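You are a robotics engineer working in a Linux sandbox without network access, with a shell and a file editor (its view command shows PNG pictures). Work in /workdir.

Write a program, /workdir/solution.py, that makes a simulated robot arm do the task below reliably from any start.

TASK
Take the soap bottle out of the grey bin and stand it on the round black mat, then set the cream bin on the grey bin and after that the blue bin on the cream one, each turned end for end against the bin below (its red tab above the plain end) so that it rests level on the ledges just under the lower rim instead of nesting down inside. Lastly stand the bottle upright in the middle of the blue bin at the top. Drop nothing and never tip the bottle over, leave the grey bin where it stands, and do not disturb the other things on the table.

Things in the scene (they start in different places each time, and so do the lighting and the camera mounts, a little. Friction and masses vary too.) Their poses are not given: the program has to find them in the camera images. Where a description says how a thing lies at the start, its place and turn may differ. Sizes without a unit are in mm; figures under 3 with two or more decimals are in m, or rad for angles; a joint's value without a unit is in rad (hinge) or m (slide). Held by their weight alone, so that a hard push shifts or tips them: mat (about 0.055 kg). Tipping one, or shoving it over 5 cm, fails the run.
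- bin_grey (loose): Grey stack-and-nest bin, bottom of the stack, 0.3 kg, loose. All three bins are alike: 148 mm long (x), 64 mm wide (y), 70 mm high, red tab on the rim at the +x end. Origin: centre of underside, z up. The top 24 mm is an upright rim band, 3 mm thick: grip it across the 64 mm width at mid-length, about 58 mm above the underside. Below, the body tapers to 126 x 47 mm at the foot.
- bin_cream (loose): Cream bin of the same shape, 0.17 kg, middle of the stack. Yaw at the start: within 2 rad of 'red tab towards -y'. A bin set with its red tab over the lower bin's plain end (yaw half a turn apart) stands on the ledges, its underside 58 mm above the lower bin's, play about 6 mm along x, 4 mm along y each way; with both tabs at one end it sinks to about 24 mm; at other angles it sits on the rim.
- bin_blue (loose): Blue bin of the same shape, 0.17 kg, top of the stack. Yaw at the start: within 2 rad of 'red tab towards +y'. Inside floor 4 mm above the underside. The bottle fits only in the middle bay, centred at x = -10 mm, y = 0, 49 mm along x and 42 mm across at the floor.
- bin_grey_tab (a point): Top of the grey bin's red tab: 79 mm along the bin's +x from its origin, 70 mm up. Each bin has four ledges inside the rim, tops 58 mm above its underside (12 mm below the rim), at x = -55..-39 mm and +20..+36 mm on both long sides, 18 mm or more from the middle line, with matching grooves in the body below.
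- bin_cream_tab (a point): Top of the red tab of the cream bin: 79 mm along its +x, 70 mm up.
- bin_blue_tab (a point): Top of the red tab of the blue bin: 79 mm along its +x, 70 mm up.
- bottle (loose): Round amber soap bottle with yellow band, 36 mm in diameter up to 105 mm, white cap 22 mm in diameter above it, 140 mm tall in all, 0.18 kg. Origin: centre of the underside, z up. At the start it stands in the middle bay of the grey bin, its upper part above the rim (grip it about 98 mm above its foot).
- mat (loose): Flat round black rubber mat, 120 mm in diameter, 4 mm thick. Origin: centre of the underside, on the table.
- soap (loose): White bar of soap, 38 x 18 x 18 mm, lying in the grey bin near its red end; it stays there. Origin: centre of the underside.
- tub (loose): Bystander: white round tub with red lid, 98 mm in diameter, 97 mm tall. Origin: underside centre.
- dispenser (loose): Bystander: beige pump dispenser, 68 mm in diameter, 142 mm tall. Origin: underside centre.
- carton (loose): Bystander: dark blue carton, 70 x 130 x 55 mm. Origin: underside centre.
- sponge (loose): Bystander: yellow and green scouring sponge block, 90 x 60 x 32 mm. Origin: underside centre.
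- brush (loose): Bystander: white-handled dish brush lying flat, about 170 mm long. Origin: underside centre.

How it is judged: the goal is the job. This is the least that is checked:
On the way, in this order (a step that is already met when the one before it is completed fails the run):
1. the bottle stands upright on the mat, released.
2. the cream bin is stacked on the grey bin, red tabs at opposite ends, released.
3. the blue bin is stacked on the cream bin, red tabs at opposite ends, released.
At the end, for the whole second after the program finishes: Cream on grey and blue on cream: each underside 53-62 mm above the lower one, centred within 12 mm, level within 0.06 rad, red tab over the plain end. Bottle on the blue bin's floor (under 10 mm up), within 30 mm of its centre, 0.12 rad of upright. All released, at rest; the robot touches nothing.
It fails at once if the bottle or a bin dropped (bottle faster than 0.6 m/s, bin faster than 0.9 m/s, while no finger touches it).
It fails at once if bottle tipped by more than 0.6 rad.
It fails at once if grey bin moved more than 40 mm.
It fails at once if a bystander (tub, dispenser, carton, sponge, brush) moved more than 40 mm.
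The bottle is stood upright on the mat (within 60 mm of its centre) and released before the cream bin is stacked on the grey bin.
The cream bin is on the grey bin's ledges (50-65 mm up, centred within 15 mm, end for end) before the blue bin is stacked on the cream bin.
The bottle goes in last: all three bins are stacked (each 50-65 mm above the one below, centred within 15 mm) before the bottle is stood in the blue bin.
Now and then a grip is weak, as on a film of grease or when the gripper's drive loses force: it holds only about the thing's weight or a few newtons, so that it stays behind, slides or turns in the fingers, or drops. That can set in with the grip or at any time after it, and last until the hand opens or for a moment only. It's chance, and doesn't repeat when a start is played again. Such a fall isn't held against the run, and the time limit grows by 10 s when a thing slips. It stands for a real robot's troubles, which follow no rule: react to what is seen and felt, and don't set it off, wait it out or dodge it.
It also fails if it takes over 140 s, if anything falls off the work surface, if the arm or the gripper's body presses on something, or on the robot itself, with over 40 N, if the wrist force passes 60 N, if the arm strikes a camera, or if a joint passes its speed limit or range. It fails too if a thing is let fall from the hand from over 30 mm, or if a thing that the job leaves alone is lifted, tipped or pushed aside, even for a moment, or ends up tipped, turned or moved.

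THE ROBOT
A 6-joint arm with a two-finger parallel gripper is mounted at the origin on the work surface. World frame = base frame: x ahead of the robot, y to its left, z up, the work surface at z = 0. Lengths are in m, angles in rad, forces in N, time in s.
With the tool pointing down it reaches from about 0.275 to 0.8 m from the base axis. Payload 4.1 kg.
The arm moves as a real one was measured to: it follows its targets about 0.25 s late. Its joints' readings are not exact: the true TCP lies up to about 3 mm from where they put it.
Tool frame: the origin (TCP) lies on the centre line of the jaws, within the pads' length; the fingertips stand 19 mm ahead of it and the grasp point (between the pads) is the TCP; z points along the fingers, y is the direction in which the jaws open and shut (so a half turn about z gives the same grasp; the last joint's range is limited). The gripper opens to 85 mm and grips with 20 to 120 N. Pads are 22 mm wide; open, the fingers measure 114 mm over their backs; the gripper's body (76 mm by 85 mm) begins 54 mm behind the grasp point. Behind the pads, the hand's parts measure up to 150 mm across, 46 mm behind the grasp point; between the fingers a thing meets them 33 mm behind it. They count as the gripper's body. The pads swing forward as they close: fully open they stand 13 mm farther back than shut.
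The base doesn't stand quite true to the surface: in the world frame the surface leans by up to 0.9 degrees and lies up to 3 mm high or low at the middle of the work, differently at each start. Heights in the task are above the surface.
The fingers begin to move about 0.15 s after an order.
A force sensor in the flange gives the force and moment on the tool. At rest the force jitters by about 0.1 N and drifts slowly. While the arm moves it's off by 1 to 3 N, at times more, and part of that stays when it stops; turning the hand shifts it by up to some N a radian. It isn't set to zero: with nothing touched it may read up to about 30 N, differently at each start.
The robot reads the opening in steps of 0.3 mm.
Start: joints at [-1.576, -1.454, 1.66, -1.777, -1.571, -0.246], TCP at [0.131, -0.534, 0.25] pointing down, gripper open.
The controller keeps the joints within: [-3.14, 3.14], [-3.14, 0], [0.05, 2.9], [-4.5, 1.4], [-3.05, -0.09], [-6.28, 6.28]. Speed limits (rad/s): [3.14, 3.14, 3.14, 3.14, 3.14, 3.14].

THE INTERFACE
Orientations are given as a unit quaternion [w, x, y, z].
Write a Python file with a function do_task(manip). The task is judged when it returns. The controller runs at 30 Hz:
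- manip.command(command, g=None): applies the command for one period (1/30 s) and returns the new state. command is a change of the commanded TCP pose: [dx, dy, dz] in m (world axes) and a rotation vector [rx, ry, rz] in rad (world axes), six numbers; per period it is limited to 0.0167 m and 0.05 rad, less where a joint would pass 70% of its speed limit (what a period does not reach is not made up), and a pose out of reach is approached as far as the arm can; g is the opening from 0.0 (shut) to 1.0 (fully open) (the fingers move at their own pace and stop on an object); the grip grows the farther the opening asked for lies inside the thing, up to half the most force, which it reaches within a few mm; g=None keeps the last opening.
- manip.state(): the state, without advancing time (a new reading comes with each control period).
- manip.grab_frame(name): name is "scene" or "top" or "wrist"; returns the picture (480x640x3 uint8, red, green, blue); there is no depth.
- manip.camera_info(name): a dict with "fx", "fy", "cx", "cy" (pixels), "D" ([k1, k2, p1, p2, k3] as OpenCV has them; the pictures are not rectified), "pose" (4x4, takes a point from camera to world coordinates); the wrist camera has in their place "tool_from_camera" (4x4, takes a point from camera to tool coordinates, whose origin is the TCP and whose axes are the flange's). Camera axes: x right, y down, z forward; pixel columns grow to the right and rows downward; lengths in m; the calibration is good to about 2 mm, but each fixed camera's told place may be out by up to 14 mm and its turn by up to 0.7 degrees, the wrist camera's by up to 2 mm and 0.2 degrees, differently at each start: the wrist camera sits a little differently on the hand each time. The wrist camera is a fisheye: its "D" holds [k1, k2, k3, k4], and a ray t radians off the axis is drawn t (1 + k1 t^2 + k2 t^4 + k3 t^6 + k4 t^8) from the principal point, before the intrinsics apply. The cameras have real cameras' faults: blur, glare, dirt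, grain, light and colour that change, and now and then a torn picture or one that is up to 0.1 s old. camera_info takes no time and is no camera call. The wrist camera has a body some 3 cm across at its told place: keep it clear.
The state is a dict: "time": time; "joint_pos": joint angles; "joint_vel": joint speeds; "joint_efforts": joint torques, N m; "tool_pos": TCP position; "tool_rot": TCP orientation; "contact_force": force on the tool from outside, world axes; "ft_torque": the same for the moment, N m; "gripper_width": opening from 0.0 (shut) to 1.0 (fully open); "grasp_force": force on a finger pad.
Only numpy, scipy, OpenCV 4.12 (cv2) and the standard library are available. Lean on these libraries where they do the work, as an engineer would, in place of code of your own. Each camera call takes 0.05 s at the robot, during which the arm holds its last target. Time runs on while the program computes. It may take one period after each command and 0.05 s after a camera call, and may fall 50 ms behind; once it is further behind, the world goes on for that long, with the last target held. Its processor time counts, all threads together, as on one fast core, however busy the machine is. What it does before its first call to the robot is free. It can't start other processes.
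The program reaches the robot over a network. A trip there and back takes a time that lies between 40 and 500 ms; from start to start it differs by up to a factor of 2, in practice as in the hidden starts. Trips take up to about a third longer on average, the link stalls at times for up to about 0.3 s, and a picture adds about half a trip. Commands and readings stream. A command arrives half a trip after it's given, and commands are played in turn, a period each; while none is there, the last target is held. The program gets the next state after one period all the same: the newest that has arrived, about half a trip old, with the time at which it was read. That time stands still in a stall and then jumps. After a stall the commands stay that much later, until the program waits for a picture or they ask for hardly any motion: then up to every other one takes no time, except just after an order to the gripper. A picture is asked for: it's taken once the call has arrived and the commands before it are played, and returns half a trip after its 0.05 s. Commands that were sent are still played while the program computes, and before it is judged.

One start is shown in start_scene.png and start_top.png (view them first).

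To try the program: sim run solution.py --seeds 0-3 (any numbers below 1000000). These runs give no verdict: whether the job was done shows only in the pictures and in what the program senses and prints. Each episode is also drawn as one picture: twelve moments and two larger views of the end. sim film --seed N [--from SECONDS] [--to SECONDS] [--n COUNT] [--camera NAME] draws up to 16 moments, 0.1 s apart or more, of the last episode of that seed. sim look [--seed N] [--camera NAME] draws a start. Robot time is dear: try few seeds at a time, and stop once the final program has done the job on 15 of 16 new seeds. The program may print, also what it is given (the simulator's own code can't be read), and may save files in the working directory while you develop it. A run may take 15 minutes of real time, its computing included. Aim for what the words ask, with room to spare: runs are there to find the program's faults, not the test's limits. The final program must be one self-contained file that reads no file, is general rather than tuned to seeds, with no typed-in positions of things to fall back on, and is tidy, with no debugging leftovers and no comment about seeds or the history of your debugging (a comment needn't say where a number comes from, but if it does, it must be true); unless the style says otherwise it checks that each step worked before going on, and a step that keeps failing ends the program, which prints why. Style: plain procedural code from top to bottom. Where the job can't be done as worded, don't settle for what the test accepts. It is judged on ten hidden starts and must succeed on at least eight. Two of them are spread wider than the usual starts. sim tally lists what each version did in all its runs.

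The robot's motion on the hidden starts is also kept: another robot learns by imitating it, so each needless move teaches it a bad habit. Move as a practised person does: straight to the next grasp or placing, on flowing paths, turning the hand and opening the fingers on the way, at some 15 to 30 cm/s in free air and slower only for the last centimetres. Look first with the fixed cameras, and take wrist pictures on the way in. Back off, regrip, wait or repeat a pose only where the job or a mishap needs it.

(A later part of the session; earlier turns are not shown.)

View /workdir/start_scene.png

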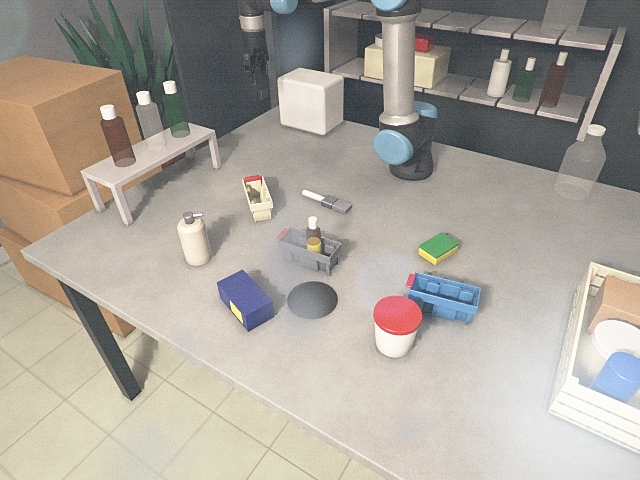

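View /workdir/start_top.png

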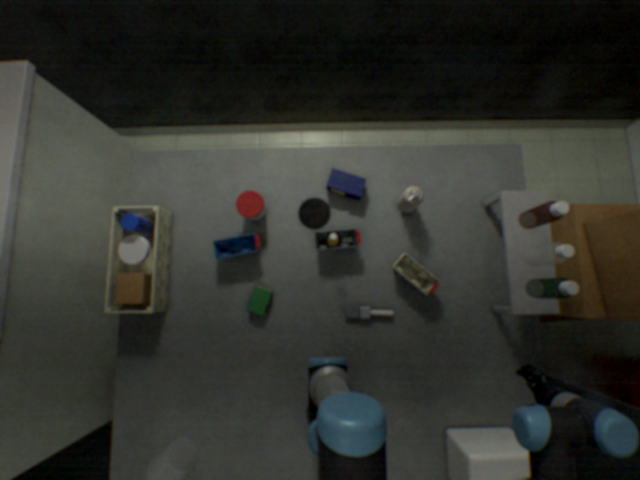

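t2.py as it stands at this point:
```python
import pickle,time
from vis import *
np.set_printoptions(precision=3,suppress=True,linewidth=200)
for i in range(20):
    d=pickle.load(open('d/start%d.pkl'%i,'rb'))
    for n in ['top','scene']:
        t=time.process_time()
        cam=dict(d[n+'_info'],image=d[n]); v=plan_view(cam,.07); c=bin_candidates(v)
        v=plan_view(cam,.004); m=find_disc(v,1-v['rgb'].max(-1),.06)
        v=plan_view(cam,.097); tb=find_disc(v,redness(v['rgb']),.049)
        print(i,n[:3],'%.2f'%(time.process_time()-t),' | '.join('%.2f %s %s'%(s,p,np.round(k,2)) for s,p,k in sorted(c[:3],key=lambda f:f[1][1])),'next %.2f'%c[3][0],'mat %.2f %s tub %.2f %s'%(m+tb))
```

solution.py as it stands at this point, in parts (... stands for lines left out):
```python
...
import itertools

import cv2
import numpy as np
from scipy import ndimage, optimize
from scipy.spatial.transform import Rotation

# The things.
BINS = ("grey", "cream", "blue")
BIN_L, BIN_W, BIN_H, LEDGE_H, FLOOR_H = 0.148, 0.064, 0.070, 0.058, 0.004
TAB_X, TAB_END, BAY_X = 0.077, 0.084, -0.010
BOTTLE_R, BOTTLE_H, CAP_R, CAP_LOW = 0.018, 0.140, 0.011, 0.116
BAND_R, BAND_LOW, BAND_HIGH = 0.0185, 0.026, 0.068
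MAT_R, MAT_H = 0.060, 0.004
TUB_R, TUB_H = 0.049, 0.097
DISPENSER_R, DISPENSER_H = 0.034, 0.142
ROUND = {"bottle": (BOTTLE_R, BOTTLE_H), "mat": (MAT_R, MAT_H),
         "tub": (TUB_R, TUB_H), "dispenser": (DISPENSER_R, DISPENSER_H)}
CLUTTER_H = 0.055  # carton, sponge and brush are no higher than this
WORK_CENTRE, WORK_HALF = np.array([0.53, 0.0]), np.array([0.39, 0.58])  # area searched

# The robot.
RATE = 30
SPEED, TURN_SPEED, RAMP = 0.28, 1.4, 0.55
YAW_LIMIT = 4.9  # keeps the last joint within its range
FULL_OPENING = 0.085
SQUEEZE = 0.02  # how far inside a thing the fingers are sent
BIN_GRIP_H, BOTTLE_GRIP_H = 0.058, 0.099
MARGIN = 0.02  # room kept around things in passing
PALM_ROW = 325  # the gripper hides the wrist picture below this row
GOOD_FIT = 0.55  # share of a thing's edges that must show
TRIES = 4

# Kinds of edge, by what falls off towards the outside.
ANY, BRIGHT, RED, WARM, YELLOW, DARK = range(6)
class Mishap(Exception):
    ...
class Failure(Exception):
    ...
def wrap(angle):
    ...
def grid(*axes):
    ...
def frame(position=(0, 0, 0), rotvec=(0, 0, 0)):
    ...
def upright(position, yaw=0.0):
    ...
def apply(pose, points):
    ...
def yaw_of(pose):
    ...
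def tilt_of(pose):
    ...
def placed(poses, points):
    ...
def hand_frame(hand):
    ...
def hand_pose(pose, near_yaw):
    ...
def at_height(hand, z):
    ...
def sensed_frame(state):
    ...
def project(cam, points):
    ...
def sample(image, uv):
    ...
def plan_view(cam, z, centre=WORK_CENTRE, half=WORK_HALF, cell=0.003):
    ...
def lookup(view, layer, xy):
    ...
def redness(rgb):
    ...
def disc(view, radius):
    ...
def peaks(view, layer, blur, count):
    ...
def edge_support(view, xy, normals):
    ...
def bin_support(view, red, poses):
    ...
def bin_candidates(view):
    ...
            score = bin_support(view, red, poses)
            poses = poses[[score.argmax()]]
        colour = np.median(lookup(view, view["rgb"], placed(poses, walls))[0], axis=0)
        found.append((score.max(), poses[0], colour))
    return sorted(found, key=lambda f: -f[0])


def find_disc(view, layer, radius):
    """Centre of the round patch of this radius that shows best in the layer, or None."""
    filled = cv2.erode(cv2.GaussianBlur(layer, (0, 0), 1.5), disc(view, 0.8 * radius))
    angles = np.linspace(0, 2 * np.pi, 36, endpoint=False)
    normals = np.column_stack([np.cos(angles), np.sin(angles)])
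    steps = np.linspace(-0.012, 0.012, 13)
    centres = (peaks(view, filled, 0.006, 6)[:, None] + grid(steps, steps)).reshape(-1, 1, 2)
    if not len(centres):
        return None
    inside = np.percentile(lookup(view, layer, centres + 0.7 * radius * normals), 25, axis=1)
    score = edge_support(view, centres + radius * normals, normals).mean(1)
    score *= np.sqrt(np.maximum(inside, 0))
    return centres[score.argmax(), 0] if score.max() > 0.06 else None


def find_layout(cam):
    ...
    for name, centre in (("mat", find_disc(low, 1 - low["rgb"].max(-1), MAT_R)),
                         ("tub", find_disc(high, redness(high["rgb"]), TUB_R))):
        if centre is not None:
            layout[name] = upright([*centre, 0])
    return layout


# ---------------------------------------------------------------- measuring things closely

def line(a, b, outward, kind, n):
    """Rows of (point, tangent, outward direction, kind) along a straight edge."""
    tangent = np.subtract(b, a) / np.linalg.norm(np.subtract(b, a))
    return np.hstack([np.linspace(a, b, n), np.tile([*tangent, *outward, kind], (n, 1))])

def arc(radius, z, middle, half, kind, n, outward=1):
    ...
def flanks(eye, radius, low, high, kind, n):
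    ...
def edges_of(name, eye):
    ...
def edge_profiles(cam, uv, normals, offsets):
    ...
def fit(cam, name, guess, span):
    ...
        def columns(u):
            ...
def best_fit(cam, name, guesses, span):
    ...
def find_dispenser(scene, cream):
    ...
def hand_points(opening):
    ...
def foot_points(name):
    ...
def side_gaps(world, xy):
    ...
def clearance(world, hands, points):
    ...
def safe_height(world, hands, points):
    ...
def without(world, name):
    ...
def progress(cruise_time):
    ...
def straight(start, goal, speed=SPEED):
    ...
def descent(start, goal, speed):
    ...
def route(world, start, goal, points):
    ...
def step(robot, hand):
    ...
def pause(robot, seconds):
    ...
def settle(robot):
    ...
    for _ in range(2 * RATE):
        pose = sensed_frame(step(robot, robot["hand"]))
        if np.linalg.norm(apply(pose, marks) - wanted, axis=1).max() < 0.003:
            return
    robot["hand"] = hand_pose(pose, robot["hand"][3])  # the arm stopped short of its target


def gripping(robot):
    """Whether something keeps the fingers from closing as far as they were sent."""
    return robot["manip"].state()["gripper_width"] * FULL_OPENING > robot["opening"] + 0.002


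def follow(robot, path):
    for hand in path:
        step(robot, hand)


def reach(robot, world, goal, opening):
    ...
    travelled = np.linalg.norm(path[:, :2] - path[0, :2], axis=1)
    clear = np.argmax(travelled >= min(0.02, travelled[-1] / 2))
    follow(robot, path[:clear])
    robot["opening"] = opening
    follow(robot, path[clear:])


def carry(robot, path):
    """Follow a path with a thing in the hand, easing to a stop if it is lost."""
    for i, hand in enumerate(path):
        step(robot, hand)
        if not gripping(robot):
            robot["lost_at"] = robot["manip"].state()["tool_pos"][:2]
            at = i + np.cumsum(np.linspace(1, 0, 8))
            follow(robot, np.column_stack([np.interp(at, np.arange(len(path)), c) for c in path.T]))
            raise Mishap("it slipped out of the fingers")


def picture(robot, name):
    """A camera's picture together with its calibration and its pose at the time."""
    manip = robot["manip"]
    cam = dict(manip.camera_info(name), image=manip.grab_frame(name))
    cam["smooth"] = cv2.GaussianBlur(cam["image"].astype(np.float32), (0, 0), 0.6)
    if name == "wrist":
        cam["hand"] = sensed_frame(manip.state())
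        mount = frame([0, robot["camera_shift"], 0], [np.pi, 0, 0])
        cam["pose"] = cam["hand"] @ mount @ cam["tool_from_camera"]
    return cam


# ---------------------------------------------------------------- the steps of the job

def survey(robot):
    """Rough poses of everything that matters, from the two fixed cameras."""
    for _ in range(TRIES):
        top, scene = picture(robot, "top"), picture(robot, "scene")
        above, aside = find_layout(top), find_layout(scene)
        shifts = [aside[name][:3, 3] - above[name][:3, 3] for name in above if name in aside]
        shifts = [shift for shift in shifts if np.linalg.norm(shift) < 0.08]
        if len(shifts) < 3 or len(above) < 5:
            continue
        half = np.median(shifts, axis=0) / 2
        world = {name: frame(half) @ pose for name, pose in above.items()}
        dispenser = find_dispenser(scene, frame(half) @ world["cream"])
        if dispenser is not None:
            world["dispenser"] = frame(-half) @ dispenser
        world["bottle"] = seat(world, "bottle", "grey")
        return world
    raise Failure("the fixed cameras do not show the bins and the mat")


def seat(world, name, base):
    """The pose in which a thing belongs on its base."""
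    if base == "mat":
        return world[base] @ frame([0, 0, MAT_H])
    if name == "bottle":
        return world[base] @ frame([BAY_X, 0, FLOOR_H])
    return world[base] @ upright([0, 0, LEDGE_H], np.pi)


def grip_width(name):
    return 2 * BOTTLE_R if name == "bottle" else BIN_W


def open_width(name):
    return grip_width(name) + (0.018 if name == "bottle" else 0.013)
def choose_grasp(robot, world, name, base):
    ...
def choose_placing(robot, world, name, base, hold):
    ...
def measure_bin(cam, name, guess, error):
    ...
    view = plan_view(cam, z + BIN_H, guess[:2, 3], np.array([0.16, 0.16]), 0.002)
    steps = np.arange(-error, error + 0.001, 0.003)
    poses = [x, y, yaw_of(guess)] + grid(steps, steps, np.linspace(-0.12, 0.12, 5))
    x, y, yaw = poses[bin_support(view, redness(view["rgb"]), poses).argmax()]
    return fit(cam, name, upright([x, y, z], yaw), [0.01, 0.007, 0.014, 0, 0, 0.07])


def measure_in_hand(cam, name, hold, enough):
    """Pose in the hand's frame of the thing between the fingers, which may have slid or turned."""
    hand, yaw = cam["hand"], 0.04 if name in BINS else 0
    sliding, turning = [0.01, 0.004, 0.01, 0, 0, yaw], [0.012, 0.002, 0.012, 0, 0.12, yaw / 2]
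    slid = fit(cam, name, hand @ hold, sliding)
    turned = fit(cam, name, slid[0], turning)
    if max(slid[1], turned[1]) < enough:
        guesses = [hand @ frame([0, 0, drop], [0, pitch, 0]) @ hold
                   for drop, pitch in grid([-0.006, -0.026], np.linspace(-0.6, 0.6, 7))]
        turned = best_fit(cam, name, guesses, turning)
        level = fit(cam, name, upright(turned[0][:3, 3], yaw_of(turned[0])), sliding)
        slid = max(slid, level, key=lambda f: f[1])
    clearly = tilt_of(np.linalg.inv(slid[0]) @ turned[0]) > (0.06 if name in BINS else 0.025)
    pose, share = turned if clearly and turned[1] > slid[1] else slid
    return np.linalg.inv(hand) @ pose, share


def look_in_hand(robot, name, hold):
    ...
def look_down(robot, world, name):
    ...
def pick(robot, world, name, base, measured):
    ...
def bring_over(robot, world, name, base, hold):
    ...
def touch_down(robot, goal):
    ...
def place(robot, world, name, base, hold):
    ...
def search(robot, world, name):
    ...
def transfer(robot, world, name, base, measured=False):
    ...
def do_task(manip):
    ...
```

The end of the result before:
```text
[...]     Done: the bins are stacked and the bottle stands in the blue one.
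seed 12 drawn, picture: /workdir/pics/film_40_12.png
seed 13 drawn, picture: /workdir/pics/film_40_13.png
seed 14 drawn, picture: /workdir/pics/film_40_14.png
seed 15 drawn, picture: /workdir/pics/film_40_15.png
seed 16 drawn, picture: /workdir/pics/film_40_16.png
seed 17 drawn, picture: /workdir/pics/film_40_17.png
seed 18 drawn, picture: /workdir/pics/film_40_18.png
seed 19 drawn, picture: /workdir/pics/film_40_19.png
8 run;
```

```bash
cd /workdir; cat > tr.py <<'E'
import pickle,numpy as np,sys
for a in sys.argv[1:]:
    f,k=a.split(':');k=int(k); d=pickle.load(open('d/%s.pkl'%f,'rb'))
    print(a,' '.join('%.1f:z%.0f/w%.1f/f%.0f/%.1f'%(s['time'],s['tool_pos'][2]*1e3,s['gripper_width']*85,s['grasp_force'],s['contact_force'][2]) for h,g,s in d['st'][d['pics'][k]['i']:d['pics'][k+1]['i']:3]))
E
python3 tr.py c12:14 c14:14 c16:11 c16:14 b10:3 c13:7
```

```bash
cd /workdir; cat > paths.py <<'E'
import pickle,numpy as np,cv2,sys
rows=[]
for f in sys.argv[1:]:
    d=pickle.load(open('d/%s.pkl'%f,'rb')); S=[s for h,g,s in d['st']]
    t=np.array([s['time'] for s in S]); t,i=np.unique(t,return_index=True); P=np.array([s['tool_pos'] for s in S])[i]; W=np.array([s['gripper_width'] for s in S])[i]; q6=np.array([s['joint_vel'][5] for s in S])[i]
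    v=np.linalg.norm(np.gradient(P,t,axis=0),axis=1); vxy=np.linalg.norm(np.gradient(P[:,:2],t,axis=0),axis=1)
    im=np.full((360,1900,3),255,np.uint8)
    for y in (.1,.2,.3): cv2.line(im,(0,int(350-y*1e3)),(1900,int(350-y*1e3)),(220,220,220))
    for y,c in((P[:,2],(255,0,0)),(vxy,(0,160,255)),(v,(0,0,255)),(W*.085,(0,160,0)),(abs(q6)*.1,(150,150,150))): cv2.polylines(im,[np.c_[t*30,350-y*1e3].astype(np.int32)],False,c,1,cv2.LINE_AA)
    rows.append(im)
cv2.imwrite('v.png',np.vstack(rows))
E
python3 paths.py c12 c15 c19
```

View /workdir/v.png

```text
c12:14 43.5:z103/w35.4/f11/-2.1 43.6:z103/w35.4/f11/-2.1 43.7:z103/w35.4/f11/-2.1 43.8:z103/w35.4/f11/-2.2 43.9:z103/w35.4/f11/-2.4 44.0:z104/w35.4/f10/-3.7 44.1:z106/w33.8/f62/-6.5 44.2:z112/w33.8/f62/-5.7 44.3:z124/w33.8/f62/-5.4 44.4:z141/w33.8/f62/-5.5 44.5:z158/w33.8/f62/-3.8 44.6:z177/w33.8/f62/-5.4 44.7:z197/w33.8/f62/-5.5 44.8:z225/w33.8/f62/-5.4 44.9:z245/w33.8/f62/-6.0 45.0:z262/w33.8/f62/-5.1 45.1:z280/w33.8/f62/-4.5 45.2:z298/w33.8/f62/-4.0 45.3:z307/w33.8/f62/-3.3 45.4:z315/w33.8/f62/-3.6 45.5:z317/w33.8/f62/-4.1 45.6:z318/w33.8/f62/-5.9 45.7:z319/w33.8/f62/-4.0 45.8:z320/w33.8/f62/-4.4 45.9:z320/w33.8/f62/-4.5
c14:14 46.5:z103/w35.0/f15/-1.1 46.6:z103/w35.0/f15/-1.1 46.7:z103/w35.0/f15/-1.1 46.8:z103/w35.0/f15/-0.8 46.9:z103/w34.1/f60/2.1 47.0:z103/w34.1/f60/0.6 47.1:z103/w34.1/f60/-1.6 47.2:z104/w33.8/f60/-4.8 47.4:z108/w33.8/f60/-5.0 47.4:z114/w33.8/f60/-5.1 47.5:z125/w33.8/f60/-5.5 47.6:z140/w33.8/f60/-4.6 47.7:z166/w33.8/f60/-5.2 47.9:z188/w33.8/f60/-3.5 47.9:z204/w33.8/f60/-4.3 48.0:z226/w33.8/f60/-4.7 48.1:z245/w33.8/f60/-4.3 48.2:z266/w33.8/f60/-4.0 48.3:z282/w33.8/f60/-3.3 48.4:z295/w33.8/f60/-4.9 48.5:z309/w33.8/f60/-2.5 48.6:z315/w33.8/f60/-3.9 48.8:z318/w33.8/f60/-3.8
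c16:11 34.0:z59/w63.7/f8/5.9 34.1:z59/w63.7/f8/5.7 34.2:z59/w63.7/f8/5.7 34.3:z59/w63.7/f8/5.6 34.4:z59/w63.7/f8/5.6 34.5:z59/w63.7/f8/4.8 34.6:z59/w63.7/f8/3.9 34.6:z61/w63.7/f8/3.4 34.8:z69/w63.7/f6/3.4 34.9:z77/w63.4/f7/4.3 34.9:z84/w62.4/f0/5.3 35.1:z115/w44.0/f0/5.1 35.2:z137/w44.0/f0/4.3 35.3:z156/w44.0/f0/4.9 35.4:z171/w44.0/f0/4.0 35.5:z188/w44.0/f0/5.1 35.5:z197/w44.0/f0/6.2 35.6:z207/w44.0/f0/6.1 35.8:z218/w44.0/f0/6.3 35.9:z221/w44.0/f0/5.5 36.0:z223/w44.0/f0/6.0 36.1:z223/w44.0/f0/4.9 36.2:z222/w53.5/f0/6.2 36.3:z220/w66.6/f0/5.2 36.4:z217/w82.2/f0/4.2 36.5:z215/w85.0/f0/4.2 36.5:z213/w85.0/f0/5.6 36.6:z212/w85.0/f0/3.7 36.8:z211/w85.0/f0/5.2 36.9:z210/w85.0/f0/4.3
c16:14 42.2:z59/w62.7/f69/15.9 42.3:z59/w62.7/f69/16.0 42.4:z59/w62.7/f69/16.0 42.5:z59/w62.7/f69/16.0 42.6:z59/w62.7/f69/16.1 42.7:z59/w62.7/f69/15.5 42.8:z59/w62.7/f68/2.0 42.9:z61/w62.7/f68/2.2 43.0:z67/w62.7/f68/1.8 43.1:z77/w62.7/f68/2.6 43.2:z99/w62.7/f68/3.1 43.3:z118/w62.7/f68/3.5 43.4:z135/w62.7/f68/2.8 43.5:z156/w63.1/f33/2.0 43.6:z175/w63.4/f18/2.7 43.7:z189/w62.4/f73/3.4 43.8:z208/w62.4/f74/3.3 43.9:z217/w62.4/f74/4.1 44.0:z220/w62.4/f74/1.7 44.1:z223/w62.4/f74/1.4 44.2:z224/w62.4/f74/3.1 44.3:z224/w62.4/f74/3.0 44.4:z224/w62.4/f74/1.5
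b10:3 9.0:z103/w34.4/f40/10.9 9.0:z103/w34.4/f40/10.9 9.1:z103/w34.4/f40/10.9 9.3:z103/w34.4/f40/10.8 9.4:z103/w34.4/f40/10.7 9.4:z103/w34.4/f40/10.8 9.6:z103/w34.4/f39/7.8 9.6:z103/w34.4/f39/5.6 9.7:z105/w34.4/f39/5.9 9.8:z114/w34.4/f39/5.5 10.0:z127/w34.4/f39/5.6 10.1:z143/w34.4/f39/4.6 10.1:z154/w34.4/f39/6.0 10.2:z171/w34.4/f39/6.1 10.3:z190/w34.4/f39/6.1 10.4:z197/w34.4/f39/5.4 10.5:z199/w34.4/f39/5.6 10.7:z203/w34.4/f39/5.7 10.8:z203/w34.4/f39/7.9 10.9:z200/w34.4/f39/5.3 11.0:z192/w34.4/f39/5.8 11.1:z176/w34.4/f39/5.3 11.2:z162/w34.4/f39/6.2 11.2:z152/w34.4/f39/6.1 11.3:z142/w34.4/f39/6.5 11.4:z137/w34.4/f39/5.8
c13:7 20.8:z58/w62.7/f70/11.6 20.9:z58/w62.7/f70/11.5 21.0:z58/w62.7/f70/11.4 21.1:z58/w62.7/f70/11.7 21.2:z58/w62.7/f70/11.4 21.3:z58/w62.7/f69/4.5 21.4:z59/w62.7/f69/3.4 21.5:z64/w62.7/f69/1.9 21.5:z65/w62.7/f69/1.5 21.5:z65/w62.7/f69/1.5 21.8:z109/w62.7/f69/4.1 21.9:z121/w62.7/f69/4.6 22.0:z129/w62.7/f69/3.3 22.1:z137/w62.7/f69/3.3 22.2:z146/w62.7/f69/2.8 22.3:z155/w62.7/f69/3.3 22.4:z158/w62.7/f69/4.2 22.4:z162/w62.7/f69/3.6 22.6:z164/w62.7/f69/4.1 22.6:z164/w62.7/f69/2.1 22.8:z165/w62.7/f69/2.7 22.9:z165/w62.7/f69/4.0 23.0:z165/w62.7/f69/2.1 23.1:z165/w62.7/f69/1.1 23.1:z165/w62.7/f69/1.1 23.3:z165/w62.7/f69/2.7 23.4:z165/w62.7/f69/1.7 23.5:z165/w62.7/f69/0.9 23.6:z165/w62.7/f69/2.4 23.7:z165/w62.7/f69/1.7 23.7:z165/w62.7/f69/3.1
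```

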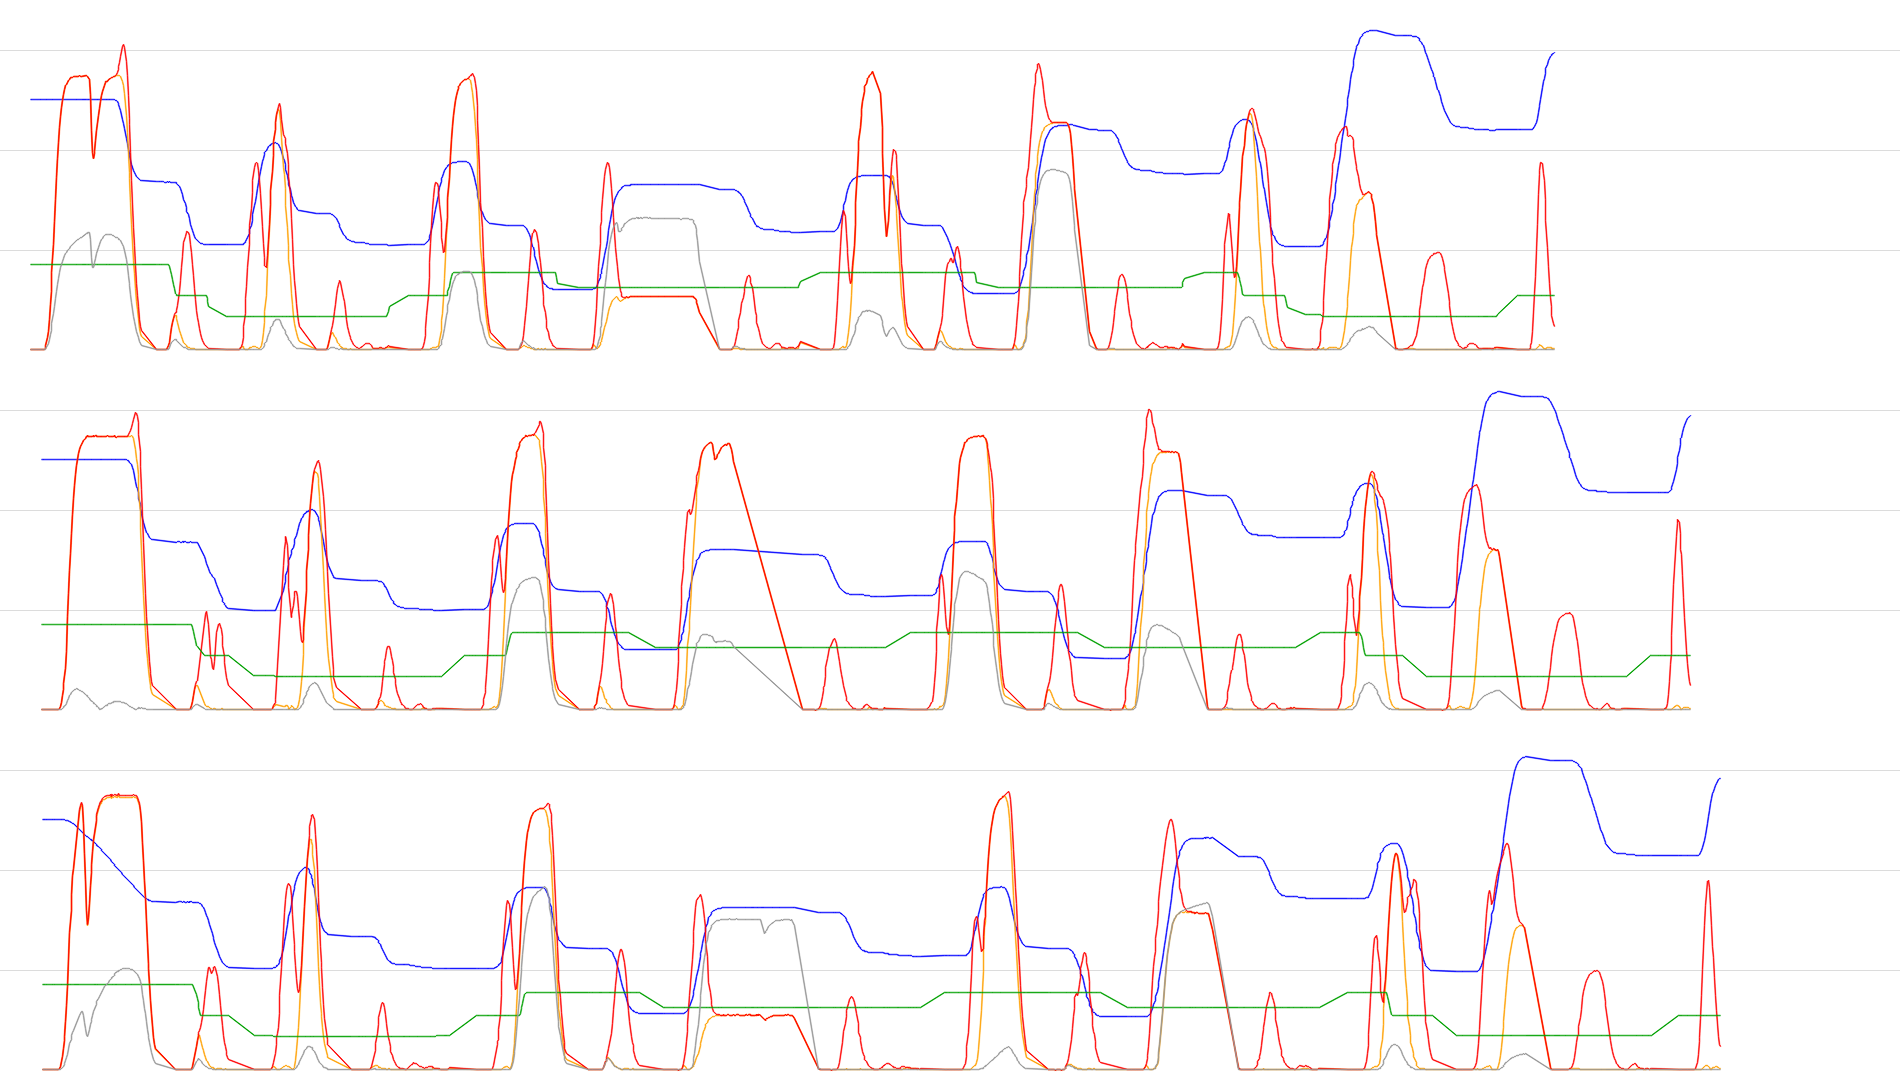

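```bash
cd /workdir; python3 - <<'E'
s=open('solution.py').read()
def rep(a,b,new):
    global s
    i=s.index(a); j=s.index(b,i) if b else len(s); s=s[:i]+new+s[j:]
s=s.replace("np.array([0.39, 0.58])","np.array([0.39, 0.63])")
rep('def find_disc(','# ---------------------------------------------------------------- measuring','''def find_disc(cam, name):
    """Score and centre of the disc that looks most like the black mat or the tub's red lid."""
    radius, height = ROUND[name]
    view = plan_view(cam, height)
    layer = 1 - view["rgb"].max(-1) if name == "mat" else redness(view["rgb"])
    filled = cv2.erode(cv2.GaussianBlur(layer, (0, 0), 1.5), disc(view, 0.8 * radius))
    angles = np.linspace(0, 2 * np.pi, 36, endpoint=False)
    normals = np.column_stack([np.cos(angles), np.sin(angles)])
    steps = np.linspace(-0.012, 0.012, 13)
    centres = (peaks(view, filled, 0.006, 6)[:, None] + grid(steps, steps)).reshape(-1, 1, 2)
    if not len(centres):
        return 0.0, None
    inside = np.percentile(lookup(view, layer, centres + 0.7 * radius * normals), 25, axis=1)
    score = edge_support(view, centres + radius * normals, normals).mean(1)
    score *= np.sqrt(np.maximum(inside, 0))
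    return score.max(), centres[score.argmax(), 0]


def find_layout(top, scene):
    """Poses of bins, mat and tub, midway between what the two fixed cameras say, and the shift
    from there to what the scene camera says. None if they do not all show."""
    above, aside = (bin_candidates(plan_view(cam, BIN_H)) for cam in (top, scene))
    discs = {name: (find_disc(top, name), find_disc(scene, name)) for name in ("mat", "tub")}
    shifts = [b[1] - a[1] for a, b in discs.values() if a[0] and b[0]]
    shifts += [b[1][:2] - a[1][:2] for a in above[:3] for b in aside[:3]
               if abs(wrap(b[1][2] - a[1][2])) < 0.2]
    shifts = [shift for shift in shifts if np.linalg.norm(shift) < 0.07]
    if len(shifts) < 2:
        return None
    half = np.r_[np.median(shifts, axis=0) / 2, 0]

    # The slanting view counts for less, and a bin that shows in both counts for most.
    aside = [(0.4 * score, pose - half, colour) for score, pose, colour in aside]
    candidates = list(aside)
    for score, pose, colour in above:
        backing = [b[0] for b in aside if np.all(np.abs(wrap(b[1] - pose - half)) < [0.04, 0.04, 0.2])]
        candidates.append((score + max(backing, default=0), pose + half, colour))
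    bins = []
    for score, pose, colour in sorted(candidates, key=lambda c: -c[0]):
        if score > 0.12 and all(np.linalg.norm(pose[:2] - other[:2]) > BIN_W for other, _ in bins):
            bins.append((pose, colour))
    if len(bins) < 3:
        return None
    blue, *others = sorted(bins[:3], key=lambda b: b[1][0] - b[1][2])
    grey, cream = sorted(others, key=lambda b: b[1].sum())
    layout = {name: upright([x, y, 0], yaw) for name, ((x, y, yaw), _) in zip(BINS, (grey, cream, blue))}

    for name, (a, b) in discs.items():
        if max(a[0], b[0]) < 0.12:
            return None
        layout[name] = upright(np.r_[a[1], 0] + half if a[0] > 0.5 * b[0] else np.r_[b[1], 0] - half)
    return layout, half


''')
rep('def survey(','def seat(','''def survey(robot):
    """Rough poses of everything that matters, from the two fixed cameras."""
    for _ in range(TRIES):
        top, scene = picture(robot, "top"), picture(robot, "scene")
        found = find_layout(top, scene)
        if found:
            world, shift = found
            dispenser = find_dispenser(scene, frame(shift) @ world["cream"])
            if dispenser is not None:
                world["dispenser"] = frame(-shift) @ dispenser
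            world["bottle"] = seat(world, "bottle", "grey")
            return world
    raise Failure("the fixed cameras do not show the bins, the mat and the tub")


''')
s=s.replace('''def grip_width(''','''def seated(world, name, base):
    error = np.linalg.inv(seat(world, name, base)) @ world[name]
    near = np.hypot(*error[:2, 3]) < (0.03 if base == "mat" else 0.01)
    if name == "bottle":
        return near and abs(error[2, 3]) < 0.012 and tilt_of(error) < 0.08
    return near and abs(error[2, 3]) < 0.005 and tilt_of(error) < 0.06 and abs(yaw_of(error)) < 0.15


def grip_width(''',1)
rep('def gripping(','def follow(','''def finger_gap(robot):
    return robot["manip"].state()["gripper_width"] * FULL_OPENING


def gripping(robot):
    """Whether something keeps the fingers from closing as far as they were sent."""
    return finger_gap(robot) > robot["opening"] + 0.002


''')
rep('def carry(','def picture(','''def carry(robot, path):
    """Follow a path with a thing in the hand. If it slips, ease to a stop and return False."""
    gap = finger_gap(robot)
    for i, hand in enumerate(path):
        robot["last_held_at"] = step(robot, hand)["tool_pos"][:2]
        if finger_gap(robot) < gap - 0.004:
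            at = i + np.cumsum(np.linspace(1, 0, 8))
            follow(robot, np.column_stack([np.interp(at, np.arange(len(path)), c) for c in path.T]))
            return False
    robot["last_held_at"] = path[-1, :2]
    return True


''')
rep('def measure_in_hand(',None,'''def measure_in_hand(cam, name, hold):
    """Pose in the hand's frame of the thing between the fingers, which may have slid or turned."""
    hand, yaw = cam["hand"], 0.04 if name in BINS else 0
    sliding, turning = [0.01, 0.004, 0.01, 0, 0, yaw], [0.012, 0.002, 0.012, 0, 0.12, yaw / 2]
    slid = fit(cam, name, hand @ hold, sliding)
    turned = fit(cam, name, slid[0], turning)
    moved = np.linalg.norm(slid[0][:3, 3] - apply(hand, hold[:3, 3]))
    if slid[1] < (GOOD_FIT if moved < 0.005 else 0.75):
        guesses = [hand @ frame([0, 0, drop], [0, pitch, 0]) @ hold
                   for drop, pitch in grid([-0.006, -0.026], np.linspace(-0.6, 0.6, 7))]
        turned = best_fit(cam, name, guesses, turning)
        level = fit(cam, name, upright(turned[0][:3, 3], yaw_of(turned[0])), sliding)
        slid = max(slid, level, key=lambda f: f[1])
    clearly = tilt_of(np.linalg.inv(slid[0]) @ turned[0]) > (0.06 if name in BINS else 0.04)
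    pose, share = turned if clearly and turned[1] > slid[1] else slid
    return np.linalg.inv(hand) @ pose, share


def look_in_hand(robot, name, hold):
    """A wrist picture, and the pose in the hand's frame of the thing between the fingers."""
    closed = robot["opening"] < grip_width(name)
    for _ in range(2):
        cam = picture(robot, "wrist")
        if closed and not gripping(robot):
            raise Mishap("it is not in the fingers")
        seen, share = measure_in_hand(cam, name, hold)
        if share >= GOOD_FIT - 0.05:
            return cam, seen
    if not closed:
        raise Mishap("it does not show where it was set down")
    robot["wary"] = True  # felt but not seen
    return cam, hold


def look_down(robot, world, name):
    """Measure the thing under the hand. The first look also corrects the fixed cameras' layout."""
    settle(robot)
    for attempt in range(3):
        cam, enough = picture(robot, "wrist"), GOOD_FIT + 0.05 * (1 - attempt)
        if robot["jaws_at_grey"] is None:
            grey, share = measure_bin(cam, "grey", world["grey"], 0.036)
            if share < enough:
                continue
            error = frame(grey[:3, 3] - world["grey"][:3, 3])
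            world.update({other: error @ pose for other, pose in world.items()}, grey=grey)
            world["bottle"] = seat(world, "bottle", "grey")
            robot["jaws_at_grey"] = cam["hand"][:3, 1]
        if name == "bottle":
            pose, share = fit(cam, name, world[name], [0.012, 0.012, 0, 0, 0, 0])
        else:
            pose, share = measure_bin(cam, name, world[name], 0.024)
        if share >= enough:
            world[name] = pose
            return
    raise Mishap("it does not show under the hand")


def remeasure_stack(robot, world, cam, name):
    """Measure the stack's top bin again if it shows well, as a mishap may have nudged it."""
    if np.linalg.norm(world[name][:2, 3] - cam["pose"][:2, 3]) < 0.2:
        pose, share = measure_bin(cam, name, world[name], 0.024)
        if share >= GOOD_FIT + 0.05 and abs(pose[2, 3] - world[name][2, 3]) < 0.006:
            world[name] = pose
            if name == "grey":
                robot["jaws_at_grey"] = cam["hand"][:3, 1]


def grip(robot, name, hold):
    """Close the fingers, again if the grip feels weak. Returns the thing's pose in the hand."""
    for _ in range(TRIES):
        pause(robot, 0.3)
        robot["opening"] = grip_width(name) - SQUEEZE
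        pause(robot, FINGER_TIME)
        _, hold = look_in_hand(robot, name, hold)
        if robot["manip"].state()["grasp_force"] > FIRM_GRIP:
            return hold
        print(f"The grip on the {LABELS[name]} is weak: gripping again.")
        robot["opening"] = open_width(name)
    raise Failure(f"the fingers do not grip the {LABELS[name]} firmly")


def pick(robot, world, name, base, measured):
    """Go to a thing, measuring it on the way in if need be. Returns its pose in the hand."""
    grasp = choose_grasp(robot, world, name, base)
    if measured:
        reach(robot, world, grasp, open_width(name))
    else:
        height = safe_height(world, grasp[None], hand_points(FULL_OPENING))[0]
        over = at_height(grasp, max(height, grasp[2] + 0.07))
        reach(robot, world, over, max(robot["opening"], open_width(name)))
        look_down(robot, world, name)
        grasp, robot["opening"] = choose_grasp(robot, world, name, base), open_width(name)
        follow(robot, descent(robot["hand"], grasp, 0.15))
    hold = np.linalg.inv(hand_frame(grasp)) @ world[name]
    hold = grip(robot, name, upright(hold[:3, 3], yaw_of(hold) if name in BINS else 0))
    if name in BINS and not robot["camera_shift"]:
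        # The jaws centre a bin, so an offset seen across them is that of the camera's mount.
        robot["camera_shift"] = np.clip(-hold[1, 3], -0.003, 0.003)
        hold[1, 3] = 0
        world["grey"] = frame(robot["camera_shift"] * robot["jaws_at_grey"]) @ world["grey"]
    return hold


def bring_over(robot, world, name, base, hold, back=0.0):
    """Carry the held thing to just above its seat, or to a place that far behind it."""
    others = without(world, name)
    foot = apply(hold, foot_points(name)) - [0, 0, 0.01]  # it may slide a little in the fingers
    points = np.vstack([hand_points(grip_width(name)), foot])
    goal = choose_placing(robot, world, name, base, hold)
    goal[:2] -= back * hand_frame(goal)[:2, 0]
    height = max(goal[2] + 0.025, safe_height(others, goal[None], points)[0])
    return carry(robot, route(others, robot["hand"], at_height(goal, height), points))


def touch_down(robot, goal):
    """Lower the held thing until it is felt to land. If it is blocked or lost, rise and return False."""
    manip, start = robot["manip"], robot["hand"]
    idle = manip.state()["contact_force"][2]
    feel_from = goal[2] + (0.015 if robot["wary"] else 0.002)
    path = list(descent(start, at_height(goal, feel_from), 0.1))
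    for _ in range(10 * RATE):
        state, hand = manip.state(), robot["hand"]
        push, z = state["contact_force"][2] - idle, state["tool_pos"][2]
        if (z < goal[2] + 0.007 and push > 4) or z < goal[2] - 0.007:
            step(robot, at_height(hand, z))
            return True
        if push > 12 or not gripping(robot):
            break
        # The arm is stiff and its readings late: a small lead on them bounds the contact force.
        creep = at_height(hand, np.clip(z - 0.0028, hand[2] - 0.0003, hand[2]))
        step(robot, path.pop(0) if path else creep)
    follow(robot, straight(robot["hand"], at_height(robot["hand"], start[2])))
    return False


def place(robot, world, name, base, hold):
    """Carry the held thing to its base, set it down, let go and check how it stands."""
    arrived = bring_over(robot, world, name, base, hold)
    for _ in range(TRIES):
        if base == "mat":
            settle(robot)
        else:
            pause(robot, 0.2)
        cam, seen = look_in_hand(robot, name, hold)
        slip = np.abs(apply(seen, foot_points(name)) - apply(hold, foot_points(name))).max()
        hold = seen
        if not arrived:
            arrived = bring_over(robot, world, name, base, hold)
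            continue
        if base == "mat":
            mat, share = fit(cam, base, world[base], [0.02, 0.02, 0.008, 0, 0, 0])
            if share >= GOOD_FIT:
                world[base] = mat
            else:
                robot["wary"] = True
        if slip > 0.015:
            print(f"The {LABELS[name]} has shifted in the fingers: allowing for it.")
            robot["wary"] = True
            bring_over(robot, world, name, base, hold)
        if touch_down(robot, choose_placing(robot, world, name, base, hold)):
            break
        robot["wary"] = True
        if base in BINS and gripping(robot):
            print(f"The {LABELS[name]} is blocked: looking at the {LABELS[base]} again.")
            bring_over(robot, world, name, base, hold, back=BIN_L)
            settle(robot)
            remeasure_stack(robot, world, picture(robot, "wrist"), base)
            arrived = bring_over(robot, world, name, base, hold)
    else:
        raise Failure(f"the {LABELS[name]} does not go down onto the {LABELS[base]}")
    robot["opening"] = open_width(name)
    pause(robot, FINGER_TIME)
    cam, seen = look_in_hand(robot, name, hold)
    world[name] = cam["hand"] @ seen
    if not seated(world, name, base):
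        raise Mishap("it does not stand as it should")


def search_guesses(cam, name, centre, table):
    """Poses at which a stray thing may stand, on the table or up on the stack."""
    guesses = []
    for z in table + LEDGE_H * np.arange(3):
        view = plan_view(cam, z + BIN_H, centre, np.array([0.25, 0.25]))
        if name == "bottle":
            yellow = view["rgb"][..., :2].min(-1) - view["rgb"][..., 2]
            guesses += [upright([x, y, z + FLOOR_H]) for x, y in peaks(view, yellow, 0.01, 3)]
        else:
            warmth = 1 if name == "cream" else -1
            guesses += [upright([x, y, z], yaw) for _, (x, y, yaw), (r, _, b)
                        in bin_candidates(view)[:4] if warmth * (r - b) > 0.06 * b]
    return guesses


def search(robot, world, name, base):
    """Look down from above the place where a thing got away, and find it again."""
    over = np.r_[robot["last_held_at"], 0, robot["hand"][3], 0]
    over[2] = max(0.21, safe_height(world, over[None], hand_points(FULL_OPENING))[0] + 0.04)
    if name == "bottle" and base in BINS:  # it may have come to stand in the top bin
        over[2] = max(over[2], robot["hand"][2])
    reach(robot, world, over, FULL_OPENING)
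    settle(robot)
    span = [0.02, 0.015, 0.03, 0.2, 0.2, 0.1] if name in BINS else [0.02, 0.02, 0.008, 0, 0, 0]
    for _ in range(TRIES):
        cam = picture(robot, "wrist")
        guesses = search_guesses(cam, name, over[:2], world["grey"][2, 3])
        pose, share = best_fit(cam, name, guesses + [world[name], seat(world, name, base)], span)
        if share >= GOOD_FIT:
            world[name] = pose if tilt_of(pose) > 0.07 else upright(pose[:3, 3], yaw_of(pose))
            remeasure_stack(robot, world, cam, base if base in BINS else "grey")
            return
    raise Failure(f"the {LABELS[name]} is nowhere to be seen standing upright")


def transfer(robot, world, name, base, measured=False):
    """Move a thing onto its base, starting afresh from wherever a mishap leaves it."""
    robot["wary"] = False
    for _ in range(TRIES):
        robot["last_held_at"] = world[name][:2, 3]
        try:
            hold = pick(robot, world, name, base, measured)
            place(robot, world, name, base, hold)
            return
        except Mishap as mishap:
            print(f"Moving the {LABELS[name]} to the {LABELS[base]}: {mishap}.")
        search(robot, world, name, base)
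        if seated(world, name, base):
            return
        robot["wary"], measured = True, False
    raise Failure(f"the {LABELS[name]} did not get to the {LABELS[base]} in {TRIES} tries")


def do_task(manip):
    robot = {"manip": manip,
             "hand": hand_pose(sensed_frame(manip.state()), 0),  # as last commanded
             "opening": FULL_OPENING,  # as last commanded
             "camera_shift": 0.0,  # error of the wrist camera's mount along the jaws
             "jaws_at_grey": None,  # direction of the jaws when the grey bin was measured
             "last_held_at": None,  # where to search after a mishap
             "wary": False}  # whether to feel for the landing from higher up
    try:
        world = survey(robot)
        transfer(robot, world, "bottle", "mat")
        transfer(robot, world, "cream", "grey")
        transfer(robot, world, "blue", "cream")
        transfer(robot, world, "bottle", "blue", measured=True)
        clear = max(world["bottle"][2, 3] + BOTTLE_H + 0.04, robot["hand"][2])
        follow(robot, straight(robot["hand"], at_height(robot["hand"], clear)))
        settle(robot)
        print("Done: the bins are stacked and the bottle stands in the blue one.")
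    except Failure as reason:
        print(f"Stopped: {reason}.")
''')
s=s.replace('BINS = ("grey", "cream", "blue")\n','BINS = ("grey", "cream", "blue")\nLABELS = {"grey": "grey bin", "cream": "cream bin", "blue": "blue bin", "bottle": "bottle", "mat": "mat"}\n')
s=s.replace("BIN_GRIP_H, BOTTLE","FINGER_TIME = 0.37  # from an order until the fingers have gripped or let go\nFIRM_GRIP = 30  # half the pad force of a sound grip\nBIN_GRIP_H, BOTTLE",1)
open('solution.py','w').write(s)
s=open('dev.py').read().replace("hold,en)","hold)"); open('dev.py','w').write(s)
E
cat > t9.py <<'E'
import pickle,time
from solution import *
rng=np.random.default_rng(0)
Y,X=np.mgrid[:480,:640]
def mk(d,n,im): return dict(d[n+'_info'],image=im,smooth=cv2.GaussianBlur(im.astype(np.float32),(0,0),.6))
for i in range(20):
    d=pickle.load(open('d/start%d.pkl'%i,'rb')); sc=mk(d,'scene',d['scene'])
    L,h=find_layout(mk(d,'top',d['top']),sc); out=[]
    for n in L:   # synthetic glare centred on each thing
        u=project(mk(d,'top',d['top']),L[n][:3,3]); a=.85*np.exp(-((X-u[0])**2+(Y-u[1])**2)/2/50**2)[...,None]
        r=find_layout(mk(d,'top',(d['top']*(1-a)+255*a).astype(np.uint8)),sc)
        out.append(None if r is None else round(1e3*max(np.linalg.norm(apply(r[0][k],[.07,0,0])-apply(L[k],[.07,0,0])) for k in L)))
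    print(i,' '.join('%s %.2f %.2f %.1f'%(k,*v[:2,3],yaw_of(v)%6.283) for k,v in L.items()),find_dispenser(sc,frame(h)@L['cream'])[:2,3].round(2),out)
E
cat > t10.py <<'E'
import pickle,sys
from solution import *
rng=np.random.default_rng(0); bad=n0=0
for f in sys.argv[1:]:
    d=pickle.load(open('d/%s.pkl'%f,'rb')); first={}
    for k,n,g,sp,r in d['fits']: first.setdefault((k,n),r)
    for (k,n),(T,q) in first.items():
        if k not in (4,8,12,15) or n=='mat': continue
        cam=d['pics'][k]; cam['smooth']=cv2.GaussianBlur(cam['image'].astype(np.float32),(0,0),.6); H=np.linalg.inv(cam['hand'])@T
        for dz,p in ((.013,0),(.024,0),(.004,.1),(.004,-.1),(.01,rng.uniform(-.6,.6)),(0,rng.uniform(-.3,.3))):
            P,s=measure_in_hand(cam,n,np.linalg.inv(frame([0,0,-dz],[0,p,0]))@H)
            e=np.abs(apply(P,foot_points(n))-apply(H,foot_points(n))).max()*1e3; n0+=1
            if e>3.5: bad+=1; print(f,k,n,dz,round(p,2),'err %.1f q%.2f true q%.2f tilt %.2f'%(e,s,q,tilt_of(P)))
print(bad,n0)
E
export OMP_NUM_THREADS=1; python3 t9.py > o9.txt & python3 t10.py c12 c13 >o1.txt & python3 t10.py c14 c15 > o2.txt & python3 t10.py c18 c19 >o3.txt; wait; cat o9.txt o1.txt o2.txt o3.txt
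```

```text
0 grey 0.43 -0.11 0.5 cream 0.55 -0.36 4.5 blue 0.52 0.21 4.9 mat 0.70 -0.03 0.0 tub 0.76 0.25 0.0 [ 0.69 -0.25] [362, 8, 3, 4, 3]
1 grey 0.56 0.06 0.6 cream 0.46 0.33 5.7 blue 0.37 -0.24 4.8 mat 0.71 -0.06 0.0 tub 0.77 0.28 0.0 [ 0.71 -0.23] [214, 3, 2, 3, 3]
2 grey 0.54 -0.04 4.1 cream 0.49 -0.38 3.0 blue 0.53 0.42 6.1 mat 0.65 0.12 0.0 tub 0.72 0.30 0.0 [ 0.75 -0.29] [2, 42, 12, 7, 7]
3 grey 0.51 -0.01 4.3 cream 0.43 0.42 4.6 blue 0.60 -0.28 1.5 mat 0.69 -0.00 0.0 tub 0.79 0.25 0.0 [ 0.73 -0.22] [422, 10, 5, 7, 7]
4 grey 0.49 0.08 6.2 cream 0.39 0.39 3.5 blue 0.51 -0.31 4.9 mat 0.69 0.04 0.0 tub 0.72 0.22 0.0 [ 0.69 -0.32] [378, 12, 2, 11, 11]
5 grey 0.59 0.02 4.0 cream 0.50 -0.39 1.3 blue 0.44 0.41 3.7 mat 0.67 0.18 0.0 tub 0.77 0.25 0.0 [ 0.77 -0.26] [None, 1, 713, None, None]
6 grey 0.59 -0.10 6.1 cream 0.45 -0.38 6.1 blue 0.42 0.38 5.7 mat 0.65 0.02 0.0 tub 0.75 0.25 0.0 [ 0.76 -0.22] [None, 1, 4, 6, 6]
7 grey 0.44 0.01 5.3 cream 0.48 0.34 5.8 blue 0.59 -0.38 3.1 mat 0.70 -0.00 0.0 tub 0.73 0.25 0.0 [ 0.74 -0.26] [364, 3, 1, 4, 4]
8 grey 0.49 0.11 0.3 cream 0.43 0.23 0.5 blue 0.52 -0.42 2.7 mat 0.67 0.01 0.0 tub 0.72 0.27 0.0 [ 0.76 -0.22] [7, 8, 493, 5, 5]
9 grey 0.57 0.03 3.8 cream 0.37 -0.37 1.1 blue 0.39 0.42 6.3 mat 0.57 0.20 0.0 tub 0.76 0.29 0.0 [ 0.77 -0.25] [319, 2, 2, 4, 3]
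10 grey 0.62 0.05 3.5 cream 0.55 0.26 0.8 blue 0.53 -0.29 4.8 mat 0.61 -0.11 0.0 tub 0.74 0.22 0.0 [ 0.75 -0.27] [283, 4, 2, 3, 4]
11 grey 0.54 -0.11 2.8 cream 0.60 0.23 4.5 blue 0.44 -0.41 4.8 mat 0.58 0.06 0.0 tub 0.72 0.24 0.0 [ 0.76 -0.28] [278, 2, 2, 5, 1]
12 grey 0.57 -0.03 3.5 cream 0.61 -0.20 2.2 blue 0.47 0.29 1.5 mat 0.69 0.08 0.0 tub 0.70 0.25 0.0 [ 0.75 -0.3 ] [108, 3, 4, 3, 3]
13 grey 0.50 0.09 5.5 cream 0.42 -0.41 5.3 blue 0.48 0.32 4.7 mat 0.68 0.03 0.0 tub 0.74 0.28 0.0 [ 0.73 -0.28] [518, 1, 6, 516, 4]
14 grey 0.56 -0.07 4.7 cream 0.63 0.24 2.3 blue 0.44 -0.30 1.2 mat 0.70 -0.06 0.0 tub 0.76 0.24 0.0 [ 0.72 -0.26] [4, 4, 3, 4, 4]
15 grey 0.50 0.01 3.2 cream 0.48 0.43 2.0 blue 0.61 -0.36 1.6 mat 0.64 0.09 0.0 tub 0.73 0.27 0.0 [ 0.76 -0.24] [491, 7, 2, 6, 7]
16 grey 0.55 0.07 2.6 cream 0.45 -0.29 5.7 blue 0.44 0.31 1.7 mat 0.71 0.13 0.0 tub 0.73 0.26 0.0 [ 0.75 -0.27] [443, 1, 3, 6, 6]
17 grey 0.57 -0.07 1.7 cream 0.50 0.45 3.7 blue 0.45 -0.32 0.3 mat 0.63 0.09 0.0 tub 0.71 0.26 0.0 [ 0.74 -0.23] [430, 3, 13, 3, 2]
18 grey 0.58 0.15 4.0 cream 0.54 0.43 3.1 blue 0.60 -0.23 3.0 mat 0.71 -0.01 0.0 tub 0.77 0.27 0.0 [ 0.77 -0.26] [2, 2, 2, 2, 2]
19 grey 0.45 0.06 1.2 cream 0.41 0.24 5.9 blue 0.52 -0.21 3.7 mat 0.54 -0.04 0.0 tub 0.73 0.27 0.0 [ 0.69 -0.28] [89, 5, 2, 1, 4]
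c13 12 blue 0.004 -0.1 err 9.1 q0.60 true q0.79 tilt 0.10
1 48
0 48
0 48
```

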